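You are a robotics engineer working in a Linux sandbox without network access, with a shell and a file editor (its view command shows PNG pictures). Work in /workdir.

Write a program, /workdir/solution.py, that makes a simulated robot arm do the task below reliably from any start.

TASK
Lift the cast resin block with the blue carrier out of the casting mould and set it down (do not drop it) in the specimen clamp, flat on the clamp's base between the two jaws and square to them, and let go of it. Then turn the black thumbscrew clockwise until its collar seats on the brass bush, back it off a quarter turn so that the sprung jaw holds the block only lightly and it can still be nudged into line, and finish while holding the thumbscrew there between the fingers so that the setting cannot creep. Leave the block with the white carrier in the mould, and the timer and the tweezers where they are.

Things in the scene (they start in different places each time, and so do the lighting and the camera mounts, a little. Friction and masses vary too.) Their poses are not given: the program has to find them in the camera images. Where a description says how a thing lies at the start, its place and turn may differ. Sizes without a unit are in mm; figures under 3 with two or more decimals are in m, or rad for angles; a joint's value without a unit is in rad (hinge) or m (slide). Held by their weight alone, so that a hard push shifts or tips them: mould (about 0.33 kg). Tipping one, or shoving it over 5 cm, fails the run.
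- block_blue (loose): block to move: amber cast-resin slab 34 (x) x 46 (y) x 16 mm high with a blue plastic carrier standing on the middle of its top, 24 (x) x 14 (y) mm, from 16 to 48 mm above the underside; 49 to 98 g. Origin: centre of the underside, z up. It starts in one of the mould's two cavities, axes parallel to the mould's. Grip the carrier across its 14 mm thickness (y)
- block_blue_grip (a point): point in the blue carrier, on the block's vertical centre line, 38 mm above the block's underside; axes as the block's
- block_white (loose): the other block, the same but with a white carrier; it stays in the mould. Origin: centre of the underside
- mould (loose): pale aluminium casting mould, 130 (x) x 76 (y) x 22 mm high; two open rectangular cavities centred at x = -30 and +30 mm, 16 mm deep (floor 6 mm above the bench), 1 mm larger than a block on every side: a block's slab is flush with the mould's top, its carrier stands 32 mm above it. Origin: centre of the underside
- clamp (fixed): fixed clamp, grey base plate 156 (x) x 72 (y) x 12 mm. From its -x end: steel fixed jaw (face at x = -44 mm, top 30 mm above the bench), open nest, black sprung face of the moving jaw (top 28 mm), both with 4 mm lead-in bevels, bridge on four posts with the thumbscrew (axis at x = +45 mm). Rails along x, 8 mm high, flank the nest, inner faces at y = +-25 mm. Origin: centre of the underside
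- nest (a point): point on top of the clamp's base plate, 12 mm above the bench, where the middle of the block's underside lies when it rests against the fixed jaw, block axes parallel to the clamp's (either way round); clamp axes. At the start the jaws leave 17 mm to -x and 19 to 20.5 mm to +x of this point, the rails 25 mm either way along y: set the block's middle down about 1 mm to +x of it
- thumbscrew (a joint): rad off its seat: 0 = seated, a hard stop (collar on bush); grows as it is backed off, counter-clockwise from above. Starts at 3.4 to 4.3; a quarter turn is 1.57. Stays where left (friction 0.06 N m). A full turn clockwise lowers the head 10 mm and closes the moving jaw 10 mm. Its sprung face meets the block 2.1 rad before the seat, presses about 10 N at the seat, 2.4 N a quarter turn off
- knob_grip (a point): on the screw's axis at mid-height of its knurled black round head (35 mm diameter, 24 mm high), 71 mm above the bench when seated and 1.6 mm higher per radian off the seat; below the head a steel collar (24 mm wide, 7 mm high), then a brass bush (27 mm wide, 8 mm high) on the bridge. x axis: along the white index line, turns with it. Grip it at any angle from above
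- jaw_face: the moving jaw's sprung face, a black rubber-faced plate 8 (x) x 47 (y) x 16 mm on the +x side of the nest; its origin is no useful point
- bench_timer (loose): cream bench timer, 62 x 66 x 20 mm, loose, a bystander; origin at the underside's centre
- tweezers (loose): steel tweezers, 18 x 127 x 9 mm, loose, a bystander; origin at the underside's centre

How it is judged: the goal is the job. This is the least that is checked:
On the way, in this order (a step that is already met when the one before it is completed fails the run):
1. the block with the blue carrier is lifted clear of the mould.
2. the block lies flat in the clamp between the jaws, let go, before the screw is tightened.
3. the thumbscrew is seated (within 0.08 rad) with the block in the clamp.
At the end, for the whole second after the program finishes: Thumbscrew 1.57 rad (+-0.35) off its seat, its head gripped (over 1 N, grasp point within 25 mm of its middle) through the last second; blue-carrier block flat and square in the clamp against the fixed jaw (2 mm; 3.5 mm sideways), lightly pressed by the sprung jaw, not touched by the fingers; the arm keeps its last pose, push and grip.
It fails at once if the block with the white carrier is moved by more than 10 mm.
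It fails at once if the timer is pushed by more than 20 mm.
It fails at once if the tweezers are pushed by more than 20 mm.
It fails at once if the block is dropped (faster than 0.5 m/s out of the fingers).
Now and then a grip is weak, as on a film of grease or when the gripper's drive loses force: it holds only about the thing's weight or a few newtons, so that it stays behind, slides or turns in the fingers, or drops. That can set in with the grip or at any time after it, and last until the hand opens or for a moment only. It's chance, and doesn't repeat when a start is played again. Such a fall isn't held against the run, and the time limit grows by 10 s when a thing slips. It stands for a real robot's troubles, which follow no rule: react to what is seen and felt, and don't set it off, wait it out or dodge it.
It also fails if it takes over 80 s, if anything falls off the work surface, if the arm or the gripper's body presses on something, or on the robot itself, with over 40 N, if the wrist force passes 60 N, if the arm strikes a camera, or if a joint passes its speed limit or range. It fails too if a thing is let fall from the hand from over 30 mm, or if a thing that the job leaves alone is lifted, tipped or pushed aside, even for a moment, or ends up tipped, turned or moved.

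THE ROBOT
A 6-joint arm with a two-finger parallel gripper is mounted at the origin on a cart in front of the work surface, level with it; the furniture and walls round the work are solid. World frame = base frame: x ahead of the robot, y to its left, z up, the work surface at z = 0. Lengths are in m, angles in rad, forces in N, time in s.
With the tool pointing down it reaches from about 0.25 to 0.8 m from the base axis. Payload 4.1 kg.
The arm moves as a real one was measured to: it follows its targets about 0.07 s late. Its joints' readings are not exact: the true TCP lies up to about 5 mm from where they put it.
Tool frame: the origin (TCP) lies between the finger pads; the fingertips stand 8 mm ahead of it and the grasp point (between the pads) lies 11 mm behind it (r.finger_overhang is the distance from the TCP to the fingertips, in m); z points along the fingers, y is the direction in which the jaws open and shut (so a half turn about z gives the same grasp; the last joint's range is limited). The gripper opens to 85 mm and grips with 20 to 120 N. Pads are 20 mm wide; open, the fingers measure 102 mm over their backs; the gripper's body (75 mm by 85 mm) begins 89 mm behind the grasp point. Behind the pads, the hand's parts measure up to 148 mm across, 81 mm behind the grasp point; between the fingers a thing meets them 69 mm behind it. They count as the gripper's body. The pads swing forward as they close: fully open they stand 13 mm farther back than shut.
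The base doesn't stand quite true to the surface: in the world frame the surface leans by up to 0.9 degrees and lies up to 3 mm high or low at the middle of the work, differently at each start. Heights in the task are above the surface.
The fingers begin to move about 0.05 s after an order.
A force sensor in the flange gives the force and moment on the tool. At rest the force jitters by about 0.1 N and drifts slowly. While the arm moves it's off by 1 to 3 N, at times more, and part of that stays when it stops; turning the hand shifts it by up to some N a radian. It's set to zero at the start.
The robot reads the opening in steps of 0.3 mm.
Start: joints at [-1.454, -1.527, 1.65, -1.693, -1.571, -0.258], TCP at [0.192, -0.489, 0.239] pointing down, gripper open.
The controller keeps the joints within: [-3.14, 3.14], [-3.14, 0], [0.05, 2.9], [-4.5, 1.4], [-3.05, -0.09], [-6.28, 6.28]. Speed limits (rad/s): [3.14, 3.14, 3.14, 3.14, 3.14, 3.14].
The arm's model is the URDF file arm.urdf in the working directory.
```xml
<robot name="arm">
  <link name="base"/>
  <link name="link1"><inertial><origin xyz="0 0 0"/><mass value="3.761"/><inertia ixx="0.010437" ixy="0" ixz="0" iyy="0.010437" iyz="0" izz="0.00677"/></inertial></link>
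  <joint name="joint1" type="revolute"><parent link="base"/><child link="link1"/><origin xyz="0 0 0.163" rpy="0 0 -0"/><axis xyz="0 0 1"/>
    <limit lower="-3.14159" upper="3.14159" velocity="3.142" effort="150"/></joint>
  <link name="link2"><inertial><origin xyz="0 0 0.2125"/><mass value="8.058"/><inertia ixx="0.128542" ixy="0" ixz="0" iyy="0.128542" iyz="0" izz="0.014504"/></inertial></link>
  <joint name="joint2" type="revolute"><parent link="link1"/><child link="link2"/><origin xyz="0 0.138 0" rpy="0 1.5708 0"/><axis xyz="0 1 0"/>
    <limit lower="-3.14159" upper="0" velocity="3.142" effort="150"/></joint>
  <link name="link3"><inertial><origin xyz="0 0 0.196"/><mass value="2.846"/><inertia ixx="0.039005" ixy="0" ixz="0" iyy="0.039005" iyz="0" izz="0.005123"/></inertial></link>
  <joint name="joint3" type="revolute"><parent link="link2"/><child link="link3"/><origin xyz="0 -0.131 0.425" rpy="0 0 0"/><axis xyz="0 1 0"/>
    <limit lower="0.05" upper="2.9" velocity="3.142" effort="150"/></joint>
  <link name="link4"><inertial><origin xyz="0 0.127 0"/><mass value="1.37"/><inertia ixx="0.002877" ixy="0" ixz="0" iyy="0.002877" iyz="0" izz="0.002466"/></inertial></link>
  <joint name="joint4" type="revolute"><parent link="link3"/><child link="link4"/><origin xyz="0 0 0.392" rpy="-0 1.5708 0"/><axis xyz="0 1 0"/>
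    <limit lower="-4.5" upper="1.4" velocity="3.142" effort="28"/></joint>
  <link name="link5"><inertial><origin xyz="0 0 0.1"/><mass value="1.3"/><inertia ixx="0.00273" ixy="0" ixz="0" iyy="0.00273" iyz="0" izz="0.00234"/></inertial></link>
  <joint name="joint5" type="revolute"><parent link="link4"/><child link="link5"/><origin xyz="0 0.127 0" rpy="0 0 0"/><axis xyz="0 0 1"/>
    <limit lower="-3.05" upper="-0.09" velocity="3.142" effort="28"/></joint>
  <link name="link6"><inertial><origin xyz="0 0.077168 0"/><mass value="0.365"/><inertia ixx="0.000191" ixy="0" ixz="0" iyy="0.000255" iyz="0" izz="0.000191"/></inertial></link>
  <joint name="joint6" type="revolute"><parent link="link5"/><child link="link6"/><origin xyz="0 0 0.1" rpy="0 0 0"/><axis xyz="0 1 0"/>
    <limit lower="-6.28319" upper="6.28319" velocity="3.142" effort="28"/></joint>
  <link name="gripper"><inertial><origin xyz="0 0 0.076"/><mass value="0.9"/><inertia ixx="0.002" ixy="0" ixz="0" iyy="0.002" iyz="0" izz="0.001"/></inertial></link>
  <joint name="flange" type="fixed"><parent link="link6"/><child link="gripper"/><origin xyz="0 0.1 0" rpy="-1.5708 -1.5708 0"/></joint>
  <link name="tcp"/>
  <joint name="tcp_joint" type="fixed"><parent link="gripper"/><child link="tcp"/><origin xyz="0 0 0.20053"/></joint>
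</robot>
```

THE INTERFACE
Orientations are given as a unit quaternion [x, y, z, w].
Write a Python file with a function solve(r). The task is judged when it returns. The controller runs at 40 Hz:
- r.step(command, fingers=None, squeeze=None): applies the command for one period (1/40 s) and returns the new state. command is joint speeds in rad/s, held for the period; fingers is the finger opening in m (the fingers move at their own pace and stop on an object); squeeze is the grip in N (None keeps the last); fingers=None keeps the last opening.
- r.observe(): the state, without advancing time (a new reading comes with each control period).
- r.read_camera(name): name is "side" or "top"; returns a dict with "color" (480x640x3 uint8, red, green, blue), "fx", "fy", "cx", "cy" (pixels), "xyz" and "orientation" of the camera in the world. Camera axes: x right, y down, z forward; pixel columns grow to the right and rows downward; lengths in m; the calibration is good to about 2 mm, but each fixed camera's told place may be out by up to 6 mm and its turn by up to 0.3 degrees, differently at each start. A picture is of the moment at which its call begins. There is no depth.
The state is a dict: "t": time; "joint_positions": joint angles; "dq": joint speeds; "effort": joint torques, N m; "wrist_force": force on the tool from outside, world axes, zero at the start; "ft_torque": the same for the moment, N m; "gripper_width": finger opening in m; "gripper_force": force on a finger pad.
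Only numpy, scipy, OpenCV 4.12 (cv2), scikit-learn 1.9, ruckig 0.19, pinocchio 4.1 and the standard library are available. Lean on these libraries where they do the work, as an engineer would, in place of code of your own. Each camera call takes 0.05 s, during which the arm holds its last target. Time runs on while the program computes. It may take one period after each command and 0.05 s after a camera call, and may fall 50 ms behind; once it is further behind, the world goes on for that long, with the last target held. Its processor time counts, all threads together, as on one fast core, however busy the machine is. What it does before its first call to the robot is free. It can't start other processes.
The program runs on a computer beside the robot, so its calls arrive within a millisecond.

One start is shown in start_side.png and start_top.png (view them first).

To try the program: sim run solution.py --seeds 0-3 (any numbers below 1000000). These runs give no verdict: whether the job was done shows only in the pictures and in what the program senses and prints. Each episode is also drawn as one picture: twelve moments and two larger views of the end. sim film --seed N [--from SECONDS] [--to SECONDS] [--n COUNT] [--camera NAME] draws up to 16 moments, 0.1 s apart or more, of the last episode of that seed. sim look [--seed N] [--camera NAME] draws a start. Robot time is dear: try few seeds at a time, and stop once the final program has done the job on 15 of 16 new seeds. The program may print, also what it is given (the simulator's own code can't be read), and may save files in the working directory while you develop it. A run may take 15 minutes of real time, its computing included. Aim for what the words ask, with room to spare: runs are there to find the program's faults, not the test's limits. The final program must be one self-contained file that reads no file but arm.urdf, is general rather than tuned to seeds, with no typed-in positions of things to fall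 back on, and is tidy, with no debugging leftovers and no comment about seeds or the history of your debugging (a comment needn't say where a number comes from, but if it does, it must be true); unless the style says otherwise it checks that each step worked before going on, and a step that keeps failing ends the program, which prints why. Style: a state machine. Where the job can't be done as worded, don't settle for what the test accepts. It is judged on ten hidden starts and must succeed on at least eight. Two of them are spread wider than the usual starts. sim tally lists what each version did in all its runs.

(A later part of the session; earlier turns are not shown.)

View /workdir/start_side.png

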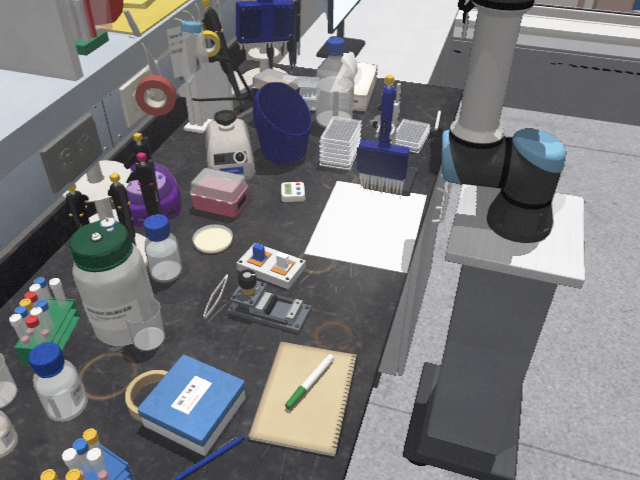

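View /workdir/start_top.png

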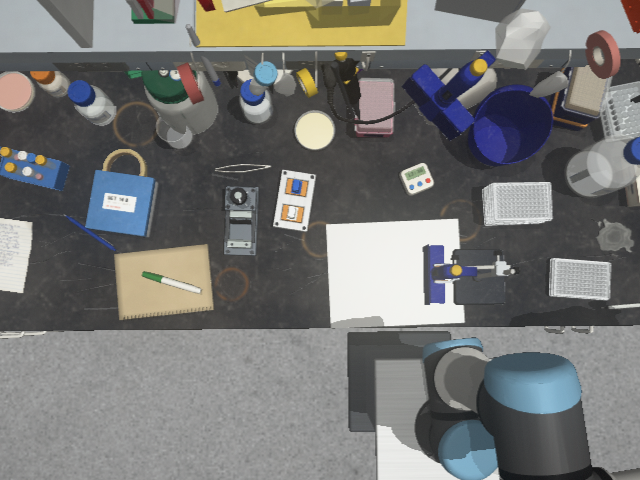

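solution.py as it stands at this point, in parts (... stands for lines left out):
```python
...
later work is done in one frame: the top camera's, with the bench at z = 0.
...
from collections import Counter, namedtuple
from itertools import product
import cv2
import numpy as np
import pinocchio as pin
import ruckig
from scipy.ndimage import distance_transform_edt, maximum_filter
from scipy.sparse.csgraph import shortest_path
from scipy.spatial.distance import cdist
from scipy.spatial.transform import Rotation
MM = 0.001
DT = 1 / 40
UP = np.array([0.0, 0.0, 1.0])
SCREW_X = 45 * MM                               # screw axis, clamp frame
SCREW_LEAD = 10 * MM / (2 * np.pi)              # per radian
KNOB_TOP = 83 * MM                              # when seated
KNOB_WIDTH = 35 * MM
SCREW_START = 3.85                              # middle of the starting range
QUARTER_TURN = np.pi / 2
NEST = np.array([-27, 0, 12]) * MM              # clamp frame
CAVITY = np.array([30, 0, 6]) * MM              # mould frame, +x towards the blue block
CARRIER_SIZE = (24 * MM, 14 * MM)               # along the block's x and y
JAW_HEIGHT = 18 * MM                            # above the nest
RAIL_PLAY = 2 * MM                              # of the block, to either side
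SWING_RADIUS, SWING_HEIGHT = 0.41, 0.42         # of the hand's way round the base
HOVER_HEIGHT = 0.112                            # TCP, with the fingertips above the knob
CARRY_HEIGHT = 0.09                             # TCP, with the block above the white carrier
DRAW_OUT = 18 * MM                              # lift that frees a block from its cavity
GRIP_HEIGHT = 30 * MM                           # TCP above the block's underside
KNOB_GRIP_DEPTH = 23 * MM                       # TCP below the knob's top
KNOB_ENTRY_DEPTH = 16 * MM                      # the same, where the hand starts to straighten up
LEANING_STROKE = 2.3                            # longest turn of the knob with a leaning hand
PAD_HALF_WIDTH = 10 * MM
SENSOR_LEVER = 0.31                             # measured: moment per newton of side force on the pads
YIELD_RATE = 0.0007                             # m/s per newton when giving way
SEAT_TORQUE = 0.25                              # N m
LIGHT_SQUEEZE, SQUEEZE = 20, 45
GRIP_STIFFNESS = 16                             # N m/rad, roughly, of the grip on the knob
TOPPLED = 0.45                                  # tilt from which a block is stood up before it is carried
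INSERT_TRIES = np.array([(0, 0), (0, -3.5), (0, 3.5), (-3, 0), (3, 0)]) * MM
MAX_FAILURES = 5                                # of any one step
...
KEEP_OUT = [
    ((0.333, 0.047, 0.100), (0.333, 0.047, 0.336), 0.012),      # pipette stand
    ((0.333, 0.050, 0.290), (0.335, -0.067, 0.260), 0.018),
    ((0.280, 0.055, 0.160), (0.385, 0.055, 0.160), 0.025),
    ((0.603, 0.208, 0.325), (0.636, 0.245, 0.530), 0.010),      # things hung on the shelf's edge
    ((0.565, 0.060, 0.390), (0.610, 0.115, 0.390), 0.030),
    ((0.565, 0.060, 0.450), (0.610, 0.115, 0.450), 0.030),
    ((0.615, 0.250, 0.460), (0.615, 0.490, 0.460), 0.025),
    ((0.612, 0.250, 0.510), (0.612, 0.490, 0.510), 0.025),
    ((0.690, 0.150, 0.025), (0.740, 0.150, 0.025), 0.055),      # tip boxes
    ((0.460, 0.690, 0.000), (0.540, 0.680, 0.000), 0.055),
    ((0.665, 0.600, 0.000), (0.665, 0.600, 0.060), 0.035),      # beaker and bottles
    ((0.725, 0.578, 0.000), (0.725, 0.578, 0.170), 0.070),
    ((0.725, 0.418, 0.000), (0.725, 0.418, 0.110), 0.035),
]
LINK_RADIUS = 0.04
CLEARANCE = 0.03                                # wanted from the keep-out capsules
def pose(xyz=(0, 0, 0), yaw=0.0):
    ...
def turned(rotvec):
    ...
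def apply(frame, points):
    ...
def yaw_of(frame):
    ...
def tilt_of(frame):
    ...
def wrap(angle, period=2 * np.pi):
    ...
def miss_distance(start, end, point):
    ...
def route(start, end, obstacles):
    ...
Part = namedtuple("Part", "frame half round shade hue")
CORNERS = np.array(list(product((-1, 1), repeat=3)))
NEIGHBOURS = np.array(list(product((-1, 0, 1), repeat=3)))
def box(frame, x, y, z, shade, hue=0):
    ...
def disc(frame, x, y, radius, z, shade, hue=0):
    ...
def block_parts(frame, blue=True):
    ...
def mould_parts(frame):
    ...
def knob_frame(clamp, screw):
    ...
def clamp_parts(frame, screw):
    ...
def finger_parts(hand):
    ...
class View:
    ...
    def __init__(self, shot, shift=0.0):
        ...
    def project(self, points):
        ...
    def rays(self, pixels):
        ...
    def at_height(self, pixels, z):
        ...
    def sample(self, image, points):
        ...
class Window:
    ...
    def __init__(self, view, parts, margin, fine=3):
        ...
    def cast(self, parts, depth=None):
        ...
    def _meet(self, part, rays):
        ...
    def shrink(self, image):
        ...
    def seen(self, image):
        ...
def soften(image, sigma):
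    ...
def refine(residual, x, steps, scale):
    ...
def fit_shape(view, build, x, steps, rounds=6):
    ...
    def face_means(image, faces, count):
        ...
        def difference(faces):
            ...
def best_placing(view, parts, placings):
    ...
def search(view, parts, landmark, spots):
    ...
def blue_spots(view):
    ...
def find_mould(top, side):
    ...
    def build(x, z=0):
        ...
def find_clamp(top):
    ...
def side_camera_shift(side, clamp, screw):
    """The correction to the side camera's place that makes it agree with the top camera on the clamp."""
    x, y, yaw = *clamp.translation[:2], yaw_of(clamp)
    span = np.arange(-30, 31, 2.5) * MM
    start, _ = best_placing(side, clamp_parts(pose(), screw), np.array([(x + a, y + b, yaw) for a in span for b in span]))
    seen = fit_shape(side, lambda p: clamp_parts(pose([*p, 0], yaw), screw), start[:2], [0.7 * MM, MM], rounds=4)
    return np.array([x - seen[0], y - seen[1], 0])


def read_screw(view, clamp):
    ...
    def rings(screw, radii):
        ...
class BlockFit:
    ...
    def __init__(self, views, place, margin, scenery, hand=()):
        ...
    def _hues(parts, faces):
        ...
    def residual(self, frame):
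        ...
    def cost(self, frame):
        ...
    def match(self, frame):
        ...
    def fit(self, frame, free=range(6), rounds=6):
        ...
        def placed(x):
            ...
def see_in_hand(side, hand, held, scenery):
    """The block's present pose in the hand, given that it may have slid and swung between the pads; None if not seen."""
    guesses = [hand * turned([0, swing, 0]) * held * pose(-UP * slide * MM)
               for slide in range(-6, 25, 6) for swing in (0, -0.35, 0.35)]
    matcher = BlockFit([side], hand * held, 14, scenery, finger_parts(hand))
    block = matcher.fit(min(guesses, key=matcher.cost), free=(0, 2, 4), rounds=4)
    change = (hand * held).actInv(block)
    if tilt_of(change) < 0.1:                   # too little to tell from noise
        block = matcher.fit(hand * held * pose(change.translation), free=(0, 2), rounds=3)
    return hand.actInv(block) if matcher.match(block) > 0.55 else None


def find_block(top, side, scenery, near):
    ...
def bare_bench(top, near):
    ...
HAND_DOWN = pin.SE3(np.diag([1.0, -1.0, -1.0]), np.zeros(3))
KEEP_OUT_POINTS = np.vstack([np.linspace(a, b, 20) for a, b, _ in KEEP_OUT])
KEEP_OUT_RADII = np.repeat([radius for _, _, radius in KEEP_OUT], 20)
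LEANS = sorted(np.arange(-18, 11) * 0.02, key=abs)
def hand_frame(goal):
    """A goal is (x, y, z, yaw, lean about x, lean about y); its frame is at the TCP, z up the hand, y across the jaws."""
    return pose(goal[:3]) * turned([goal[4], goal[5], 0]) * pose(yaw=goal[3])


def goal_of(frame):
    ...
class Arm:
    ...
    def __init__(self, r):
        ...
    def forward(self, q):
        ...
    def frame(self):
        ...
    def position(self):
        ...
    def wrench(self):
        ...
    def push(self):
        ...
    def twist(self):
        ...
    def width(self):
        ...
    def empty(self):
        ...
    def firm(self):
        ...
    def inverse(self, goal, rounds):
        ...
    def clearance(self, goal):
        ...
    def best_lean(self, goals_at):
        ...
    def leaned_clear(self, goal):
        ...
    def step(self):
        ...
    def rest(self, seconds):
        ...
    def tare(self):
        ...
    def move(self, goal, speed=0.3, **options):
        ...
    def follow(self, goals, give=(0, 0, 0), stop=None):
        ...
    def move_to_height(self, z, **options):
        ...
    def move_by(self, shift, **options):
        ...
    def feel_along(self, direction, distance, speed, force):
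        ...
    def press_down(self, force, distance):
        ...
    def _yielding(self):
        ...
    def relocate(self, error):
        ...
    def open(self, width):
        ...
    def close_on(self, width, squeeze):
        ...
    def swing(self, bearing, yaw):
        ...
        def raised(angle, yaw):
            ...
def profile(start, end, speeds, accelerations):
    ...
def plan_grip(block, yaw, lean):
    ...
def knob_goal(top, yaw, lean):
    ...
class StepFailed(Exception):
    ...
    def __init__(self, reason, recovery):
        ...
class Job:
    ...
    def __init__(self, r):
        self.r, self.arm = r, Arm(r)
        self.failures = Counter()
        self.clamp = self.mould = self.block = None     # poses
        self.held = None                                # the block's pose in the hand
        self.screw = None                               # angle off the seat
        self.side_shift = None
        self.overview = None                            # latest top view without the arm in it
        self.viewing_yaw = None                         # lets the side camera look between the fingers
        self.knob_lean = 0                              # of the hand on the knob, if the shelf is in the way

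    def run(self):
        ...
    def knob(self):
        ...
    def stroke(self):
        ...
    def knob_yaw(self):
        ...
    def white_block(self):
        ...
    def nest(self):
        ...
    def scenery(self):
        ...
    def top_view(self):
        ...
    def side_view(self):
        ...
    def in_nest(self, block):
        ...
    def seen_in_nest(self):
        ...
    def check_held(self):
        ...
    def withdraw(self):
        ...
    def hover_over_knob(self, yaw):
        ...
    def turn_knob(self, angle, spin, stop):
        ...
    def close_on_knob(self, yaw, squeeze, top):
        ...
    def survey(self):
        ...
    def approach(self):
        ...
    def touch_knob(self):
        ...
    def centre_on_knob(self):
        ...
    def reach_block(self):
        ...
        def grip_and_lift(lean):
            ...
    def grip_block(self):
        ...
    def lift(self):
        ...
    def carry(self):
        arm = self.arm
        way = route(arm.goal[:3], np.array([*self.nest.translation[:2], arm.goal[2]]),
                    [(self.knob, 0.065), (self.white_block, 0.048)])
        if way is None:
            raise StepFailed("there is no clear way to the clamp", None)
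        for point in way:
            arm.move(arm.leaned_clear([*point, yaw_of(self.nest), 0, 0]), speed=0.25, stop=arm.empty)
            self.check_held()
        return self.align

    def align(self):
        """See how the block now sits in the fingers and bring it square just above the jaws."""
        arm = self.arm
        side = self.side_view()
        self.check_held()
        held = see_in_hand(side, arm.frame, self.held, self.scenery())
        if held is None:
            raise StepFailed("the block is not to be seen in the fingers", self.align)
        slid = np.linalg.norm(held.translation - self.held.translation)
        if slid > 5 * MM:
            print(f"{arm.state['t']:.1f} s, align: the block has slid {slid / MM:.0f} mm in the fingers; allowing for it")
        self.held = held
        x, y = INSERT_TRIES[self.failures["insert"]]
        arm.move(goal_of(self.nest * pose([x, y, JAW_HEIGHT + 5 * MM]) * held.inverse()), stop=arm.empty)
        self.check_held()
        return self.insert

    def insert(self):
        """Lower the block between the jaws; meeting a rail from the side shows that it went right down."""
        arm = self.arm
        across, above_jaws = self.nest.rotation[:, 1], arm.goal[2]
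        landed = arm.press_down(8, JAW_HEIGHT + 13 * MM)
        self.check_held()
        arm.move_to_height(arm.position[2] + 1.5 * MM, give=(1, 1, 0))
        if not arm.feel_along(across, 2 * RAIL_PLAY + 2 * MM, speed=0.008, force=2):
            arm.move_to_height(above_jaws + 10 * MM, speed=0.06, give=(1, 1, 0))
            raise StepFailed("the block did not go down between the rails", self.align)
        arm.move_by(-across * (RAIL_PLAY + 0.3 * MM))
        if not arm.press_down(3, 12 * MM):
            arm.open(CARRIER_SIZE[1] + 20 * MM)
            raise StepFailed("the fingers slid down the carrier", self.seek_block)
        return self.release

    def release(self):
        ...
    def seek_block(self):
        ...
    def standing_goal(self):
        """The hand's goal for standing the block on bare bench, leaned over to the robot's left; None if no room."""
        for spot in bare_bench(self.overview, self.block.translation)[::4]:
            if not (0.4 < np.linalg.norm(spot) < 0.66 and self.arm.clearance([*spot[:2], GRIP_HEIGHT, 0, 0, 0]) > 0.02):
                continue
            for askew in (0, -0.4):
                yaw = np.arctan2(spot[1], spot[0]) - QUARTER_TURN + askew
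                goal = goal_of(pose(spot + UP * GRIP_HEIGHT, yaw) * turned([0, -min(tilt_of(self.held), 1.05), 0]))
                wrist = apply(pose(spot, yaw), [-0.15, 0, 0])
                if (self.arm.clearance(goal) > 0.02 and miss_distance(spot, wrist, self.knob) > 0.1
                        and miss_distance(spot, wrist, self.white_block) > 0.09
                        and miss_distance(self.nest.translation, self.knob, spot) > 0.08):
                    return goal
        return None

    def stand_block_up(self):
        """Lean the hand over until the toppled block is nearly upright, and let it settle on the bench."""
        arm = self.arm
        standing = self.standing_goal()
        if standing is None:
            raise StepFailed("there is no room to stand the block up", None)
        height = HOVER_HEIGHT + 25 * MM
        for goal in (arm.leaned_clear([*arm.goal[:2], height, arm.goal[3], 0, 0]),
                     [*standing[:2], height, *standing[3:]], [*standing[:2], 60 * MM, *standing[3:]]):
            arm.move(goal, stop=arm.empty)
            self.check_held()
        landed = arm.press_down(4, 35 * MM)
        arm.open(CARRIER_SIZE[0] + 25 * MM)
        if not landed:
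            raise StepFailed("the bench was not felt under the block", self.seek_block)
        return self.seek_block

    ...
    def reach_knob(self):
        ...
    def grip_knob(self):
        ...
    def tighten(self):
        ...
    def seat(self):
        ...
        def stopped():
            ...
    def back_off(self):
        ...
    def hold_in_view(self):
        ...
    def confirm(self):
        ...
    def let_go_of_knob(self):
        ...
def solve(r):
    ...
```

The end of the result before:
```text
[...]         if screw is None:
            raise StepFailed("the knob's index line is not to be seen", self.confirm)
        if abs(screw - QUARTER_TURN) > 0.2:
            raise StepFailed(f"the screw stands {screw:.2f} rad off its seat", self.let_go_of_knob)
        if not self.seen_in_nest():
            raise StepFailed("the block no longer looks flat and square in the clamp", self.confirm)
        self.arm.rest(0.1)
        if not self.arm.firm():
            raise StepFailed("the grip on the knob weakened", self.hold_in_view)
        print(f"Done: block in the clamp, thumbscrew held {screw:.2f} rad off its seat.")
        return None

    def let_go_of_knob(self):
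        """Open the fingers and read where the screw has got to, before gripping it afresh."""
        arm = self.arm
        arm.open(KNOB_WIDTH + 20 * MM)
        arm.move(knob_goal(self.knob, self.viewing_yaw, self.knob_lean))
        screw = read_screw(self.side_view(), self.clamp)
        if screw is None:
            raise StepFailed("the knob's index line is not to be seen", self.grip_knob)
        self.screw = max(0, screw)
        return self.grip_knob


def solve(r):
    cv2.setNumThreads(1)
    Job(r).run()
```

```bash
cd /workdir; python3 - <<'E'
s=open('solution.py').read()
def rep(a,b):
    global s
    assert s.count(a)==1,a
    s=s.replace(a,b)
rep('''        if way is None:
            raise StepFailed("there is no clear way to the clamp", None)
''','')
rep("landed = arm.press_down(8,","arm.press_down(8,")
rep("        self.screw = None  ","        self.grip_width = None\n        self.topples = 0\n        self.screw = None  ")
rep('''        standing = self.standing_goal()
''','''        self.topples += 1
        if self.topples > 2:
            raise StepFailed("the block keeps toppling", None)
        standing = self.standing_goal()
''')
rep("has slid {slid / MM:.0f} mm in the fingers; allowing","slid {slid / MM:.0f} mm in the fingers; allowing")
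rep('''            if not (0.4 < np.linalg.norm(spot) < 0.66 and self.arm.clearance([*spot[:2], GRIP_HEIGHT, 0, 0, 0]) > 0.02):''','''            upright = [*spot[:2], GRIP_HEIGHT, 0, 0, 0]
            if not (0.4 < np.linalg.norm(spot) < 0.66 and self.arm.clearance(upright) > 0.02):''')
rep('''    start, _ = best_placing(side, clamp_parts(pose(), screw), np.array([(x + a, y + b, yaw) for a in span for b in span]))''','''    placings = np.array([(x + a, y + b, yaw) for a, b in product(span, span)])
    start, _ = best_placing(side, clamp_parts(pose(), screw), placings)''')
rep("The block's present pose in the hand, given that it may have slid and swung between the pads;","The block's present pose in the hand, where it may have slid and swung between the pads;")
rep("A goal is (x, y, z, yaw, lean about x, lean about y); its frame is at the TCP, z up the hand, y across the jaws.","The frame of a goal (x, y, z, yaw, lean about x, lean about y): at the TCP, z up the hand, y pad to pad.")
open('solution.py','w').write(s)
E
awk 'length>120{print FILENAME":"FNR}' solution.py; python3 -m py_compile solution.py; sim run solution.py --seeds 2000-2007
```

```text
solution.py:721
seed 2000: ran (37.44 s, 0.87 s of it while the program computed)
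  peaks (forces smoothed over 0.04 s; joint_speed as a share of its limit): {'wrist_N': 14.99, 'joint_speed': 0.69}
  printed:
    Done: block in the clamp, thumbscrew held 1.55 rad off its seat.
seed 2001: ran (38.27 s, 0.62 s of it while the program computed)
  peaks (forces smoothed over 0.04 s; joint_speed as a share of its limit): {'wrist_N': 14.44, 'joint_speed': 0.64}
  printed:
    Done: block in the clamp, thumbscrew held 1.57 rad off its seat.
seed 2002: ran (48.67 s, 1.47 s of it while the program computed)
  peaks (forces smoothed over 0.04 s; joint_speed as a share of its limit): {'wrist_N': 16.69, 'joint_speed': 0.7}
  printed:
    18.2 s, lift: the block slipped out of the fingers; going to seek_block
    Done: block in the clamp, thumbscrew held 1.54 rad off its seat.
seed 2003: ran (44.78 s, 0.51 s of it while the program computed)
  peaks (forces smoothed over 0.04 s; joint_speed as a share of its limit): {'wrist_N': 15.81, 'joint_speed': 0.67}
  printed:
    Done: block in the clamp, thumbscrew held 1.57 rad off its seat.
seed 2004: ran (37.29 s, 0.59 s of it while the program computed)
  peaks (forces smoothed over 0.04 s; joint_speed as a share of its limit): {'wrist_N': 17.81, 'joint_speed': 0.64}
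  printed:
    Done: block in the clamp, thumbscrew held 1.53 rad off its seat.
seed 2005: ran (36.49 s, 0.69 s of it while the program computed)
  peaks (forces smoothed over 0.04 s; joint_speed as a share of its limit): {'wrist_N': 11.04, 'joint_speed': 0.65}
  printed:
    Done: block in the clamp, thumbscrew held 1.58 rad off its seat.
seed 2006: ran (38.33 s, 0.62 s of it while the program computed)
  peaks (forces smoothed over 0.04 s; joint_speed as a share of its limit): {'wrist_N': 22.89, 'joint_speed': 0.64}
  printed:
    Done: block in the clamp, thumbscrew held 1.57 rad off its seat.
seed 2007: ran (38.75 s, 0.4 s of it while the program computed)
  peaks (forces smoothed over 0.04 s; joint_speed as a share of its limit): {'wrist_N': 11.44, 'joint_speed': 0.68}
  printed:
    Done: block in the clamp, thumbscrew held 1.56 rad off its seat.
seed 2000 drawn, picture: /workdir/pics/film_33_2000.png
seed 2001 drawn, picture: /workdir/pics/film_33_2001.png
seed 2002 drawn, picture: /workdir/pics/film_33_2002.png
seed 2003 drawn, picture: /workdir/pics/film_33_2003.png
seed 2004 drawn, picture: /workdir/pics/film_33_2004.png
seed 2005 drawn, picture: /workdir/pics/film_33_2005.png
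seed 2006 drawn, picture: /workdir/pics/film_33_2006.png
seed 2007 drawn, picture: /workdir/pics/film_33_2007.png
8 run
```

```bash
cd /workdir; sed -n 721p solution.py; sim run solution.py --seeds 2008-2015 | grep -v drawn; python3 - <<'E'
import cv2,glob,numpy as np
T=[]
for s in range(2000,2016):
    im=cv2.imread(glob.glob(f'pics/film_*_{s}.png')[0]); c=cv2.resize(im[880:1000,790:940],None,fx=3.3,fy=3.3,interpolation=cv2.INTER_CUBIC)
    c=(255*(c/255.)**.7).astype(np.uint8); cv2.putText(c,str(s),(5,22),0,.7,(0,0,255),2); T.append(c)
cv2.imwrite('pics/ends.png',np.vstack([np.hstack(T[i:i+4]) for i in range(0,16,4)]))
E
```

View /workdir/pics/ends.png

```text
    request.current_position, request.target_position = [0.0] * len(start), np.round(np.subtract(end, start), 6).tolist()
seed 2008: ran (38.71 s, 0.58 s of it while the program computed)
  peaks (forces smoothed over 0.04 s; joint_speed as a share of its limit): {'wrist_N': 14.08, 'joint_speed': 0.64}
  printed:
    Done: block in the clamp, thumbscrew held 1.52 rad off its seat.
seed 2009: ran (35.56 s, 0.41 s of it while the program computed)
  peaks (forces smoothed over 0.04 s; joint_speed as a share of its limit): {'wrist_N': 16.22, 'joint_speed': 0.67}
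  printed:
    33.6 s, confirm: the knob's index line is not to be seen; going to confirm
    33.8 s, confirm: the knob's index line is not to be seen; going to confirm
    33.9 s, confirm: the knob's index line is not to be seen; going to confirm
    34.1 s, confirm: the knob's index line is not to be seen; going to confirm
    34.2 s, confirm: the knob's index line is not to be seen; giving up
seed 2010: ran (37.83 s, 0.58 s of it while the program computed)
  peaks (forces smoothed over 0.04 s; joint_speed as a share of its limit): {'wrist_N': 15.72, 'joint_speed': 0.66}
  printed:
    Done: block in the clamp, thumbscrew held 1.59 rad off its seat.
seed 2011: ran (38.85 s, 0.68 s of it while the program computed)
  peaks (forces smoothed over 0.04 s; joint_speed as a share of its limit): {'wrist_N': 17.05, 'joint_speed': 0.63}
  printed:
    Done: block in the clamp, thumbscrew held 1.57 rad off its seat.
seed 2012: ran (44.64 s, 0.67 s of it while the program computed)
  peaks (forces smoothed over 0.04 s; joint_speed as a share of its limit): {'wrist_N': 13.08, 'joint_speed': 0.67}
  printed:
    Done: block in the clamp, thumbscrew held 1.55 rad off its seat.
seed 2013: ran (44.18 s, 0.66 s of it while the program computed)
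  peaks (forces smoothed over 0.04 s; joint_speed as a share of its limit): {'wrist_N': 13.65, 'joint_speed': 0.67}
  printed:
    Done: block in the clamp, thumbscrew held 1.54 rad off its seat.
seed 2014: ran (40.2 s, 0.8 s of it while the program computed)
  peaks (forces smoothed over 0.04 s; joint_speed as a share of its limit): {'wrist_N': 15.84, 'joint_speed': 0.69}
  printed:
    Done: block in the clamp, thumbscrew held 1.54 rad off its seat.
seed 2015: ran (37.36 s, 0.63 s of it while the program computed)
  peaks (forces smoothed over 0.04 s; joint_speed as a share of its limit): {'wrist_N': 18.22, 'joint_speed': 0.63}
  printed:
    Done: block in the clamp, thumbscrew held 1.55 rad off its seat.
8 run
```

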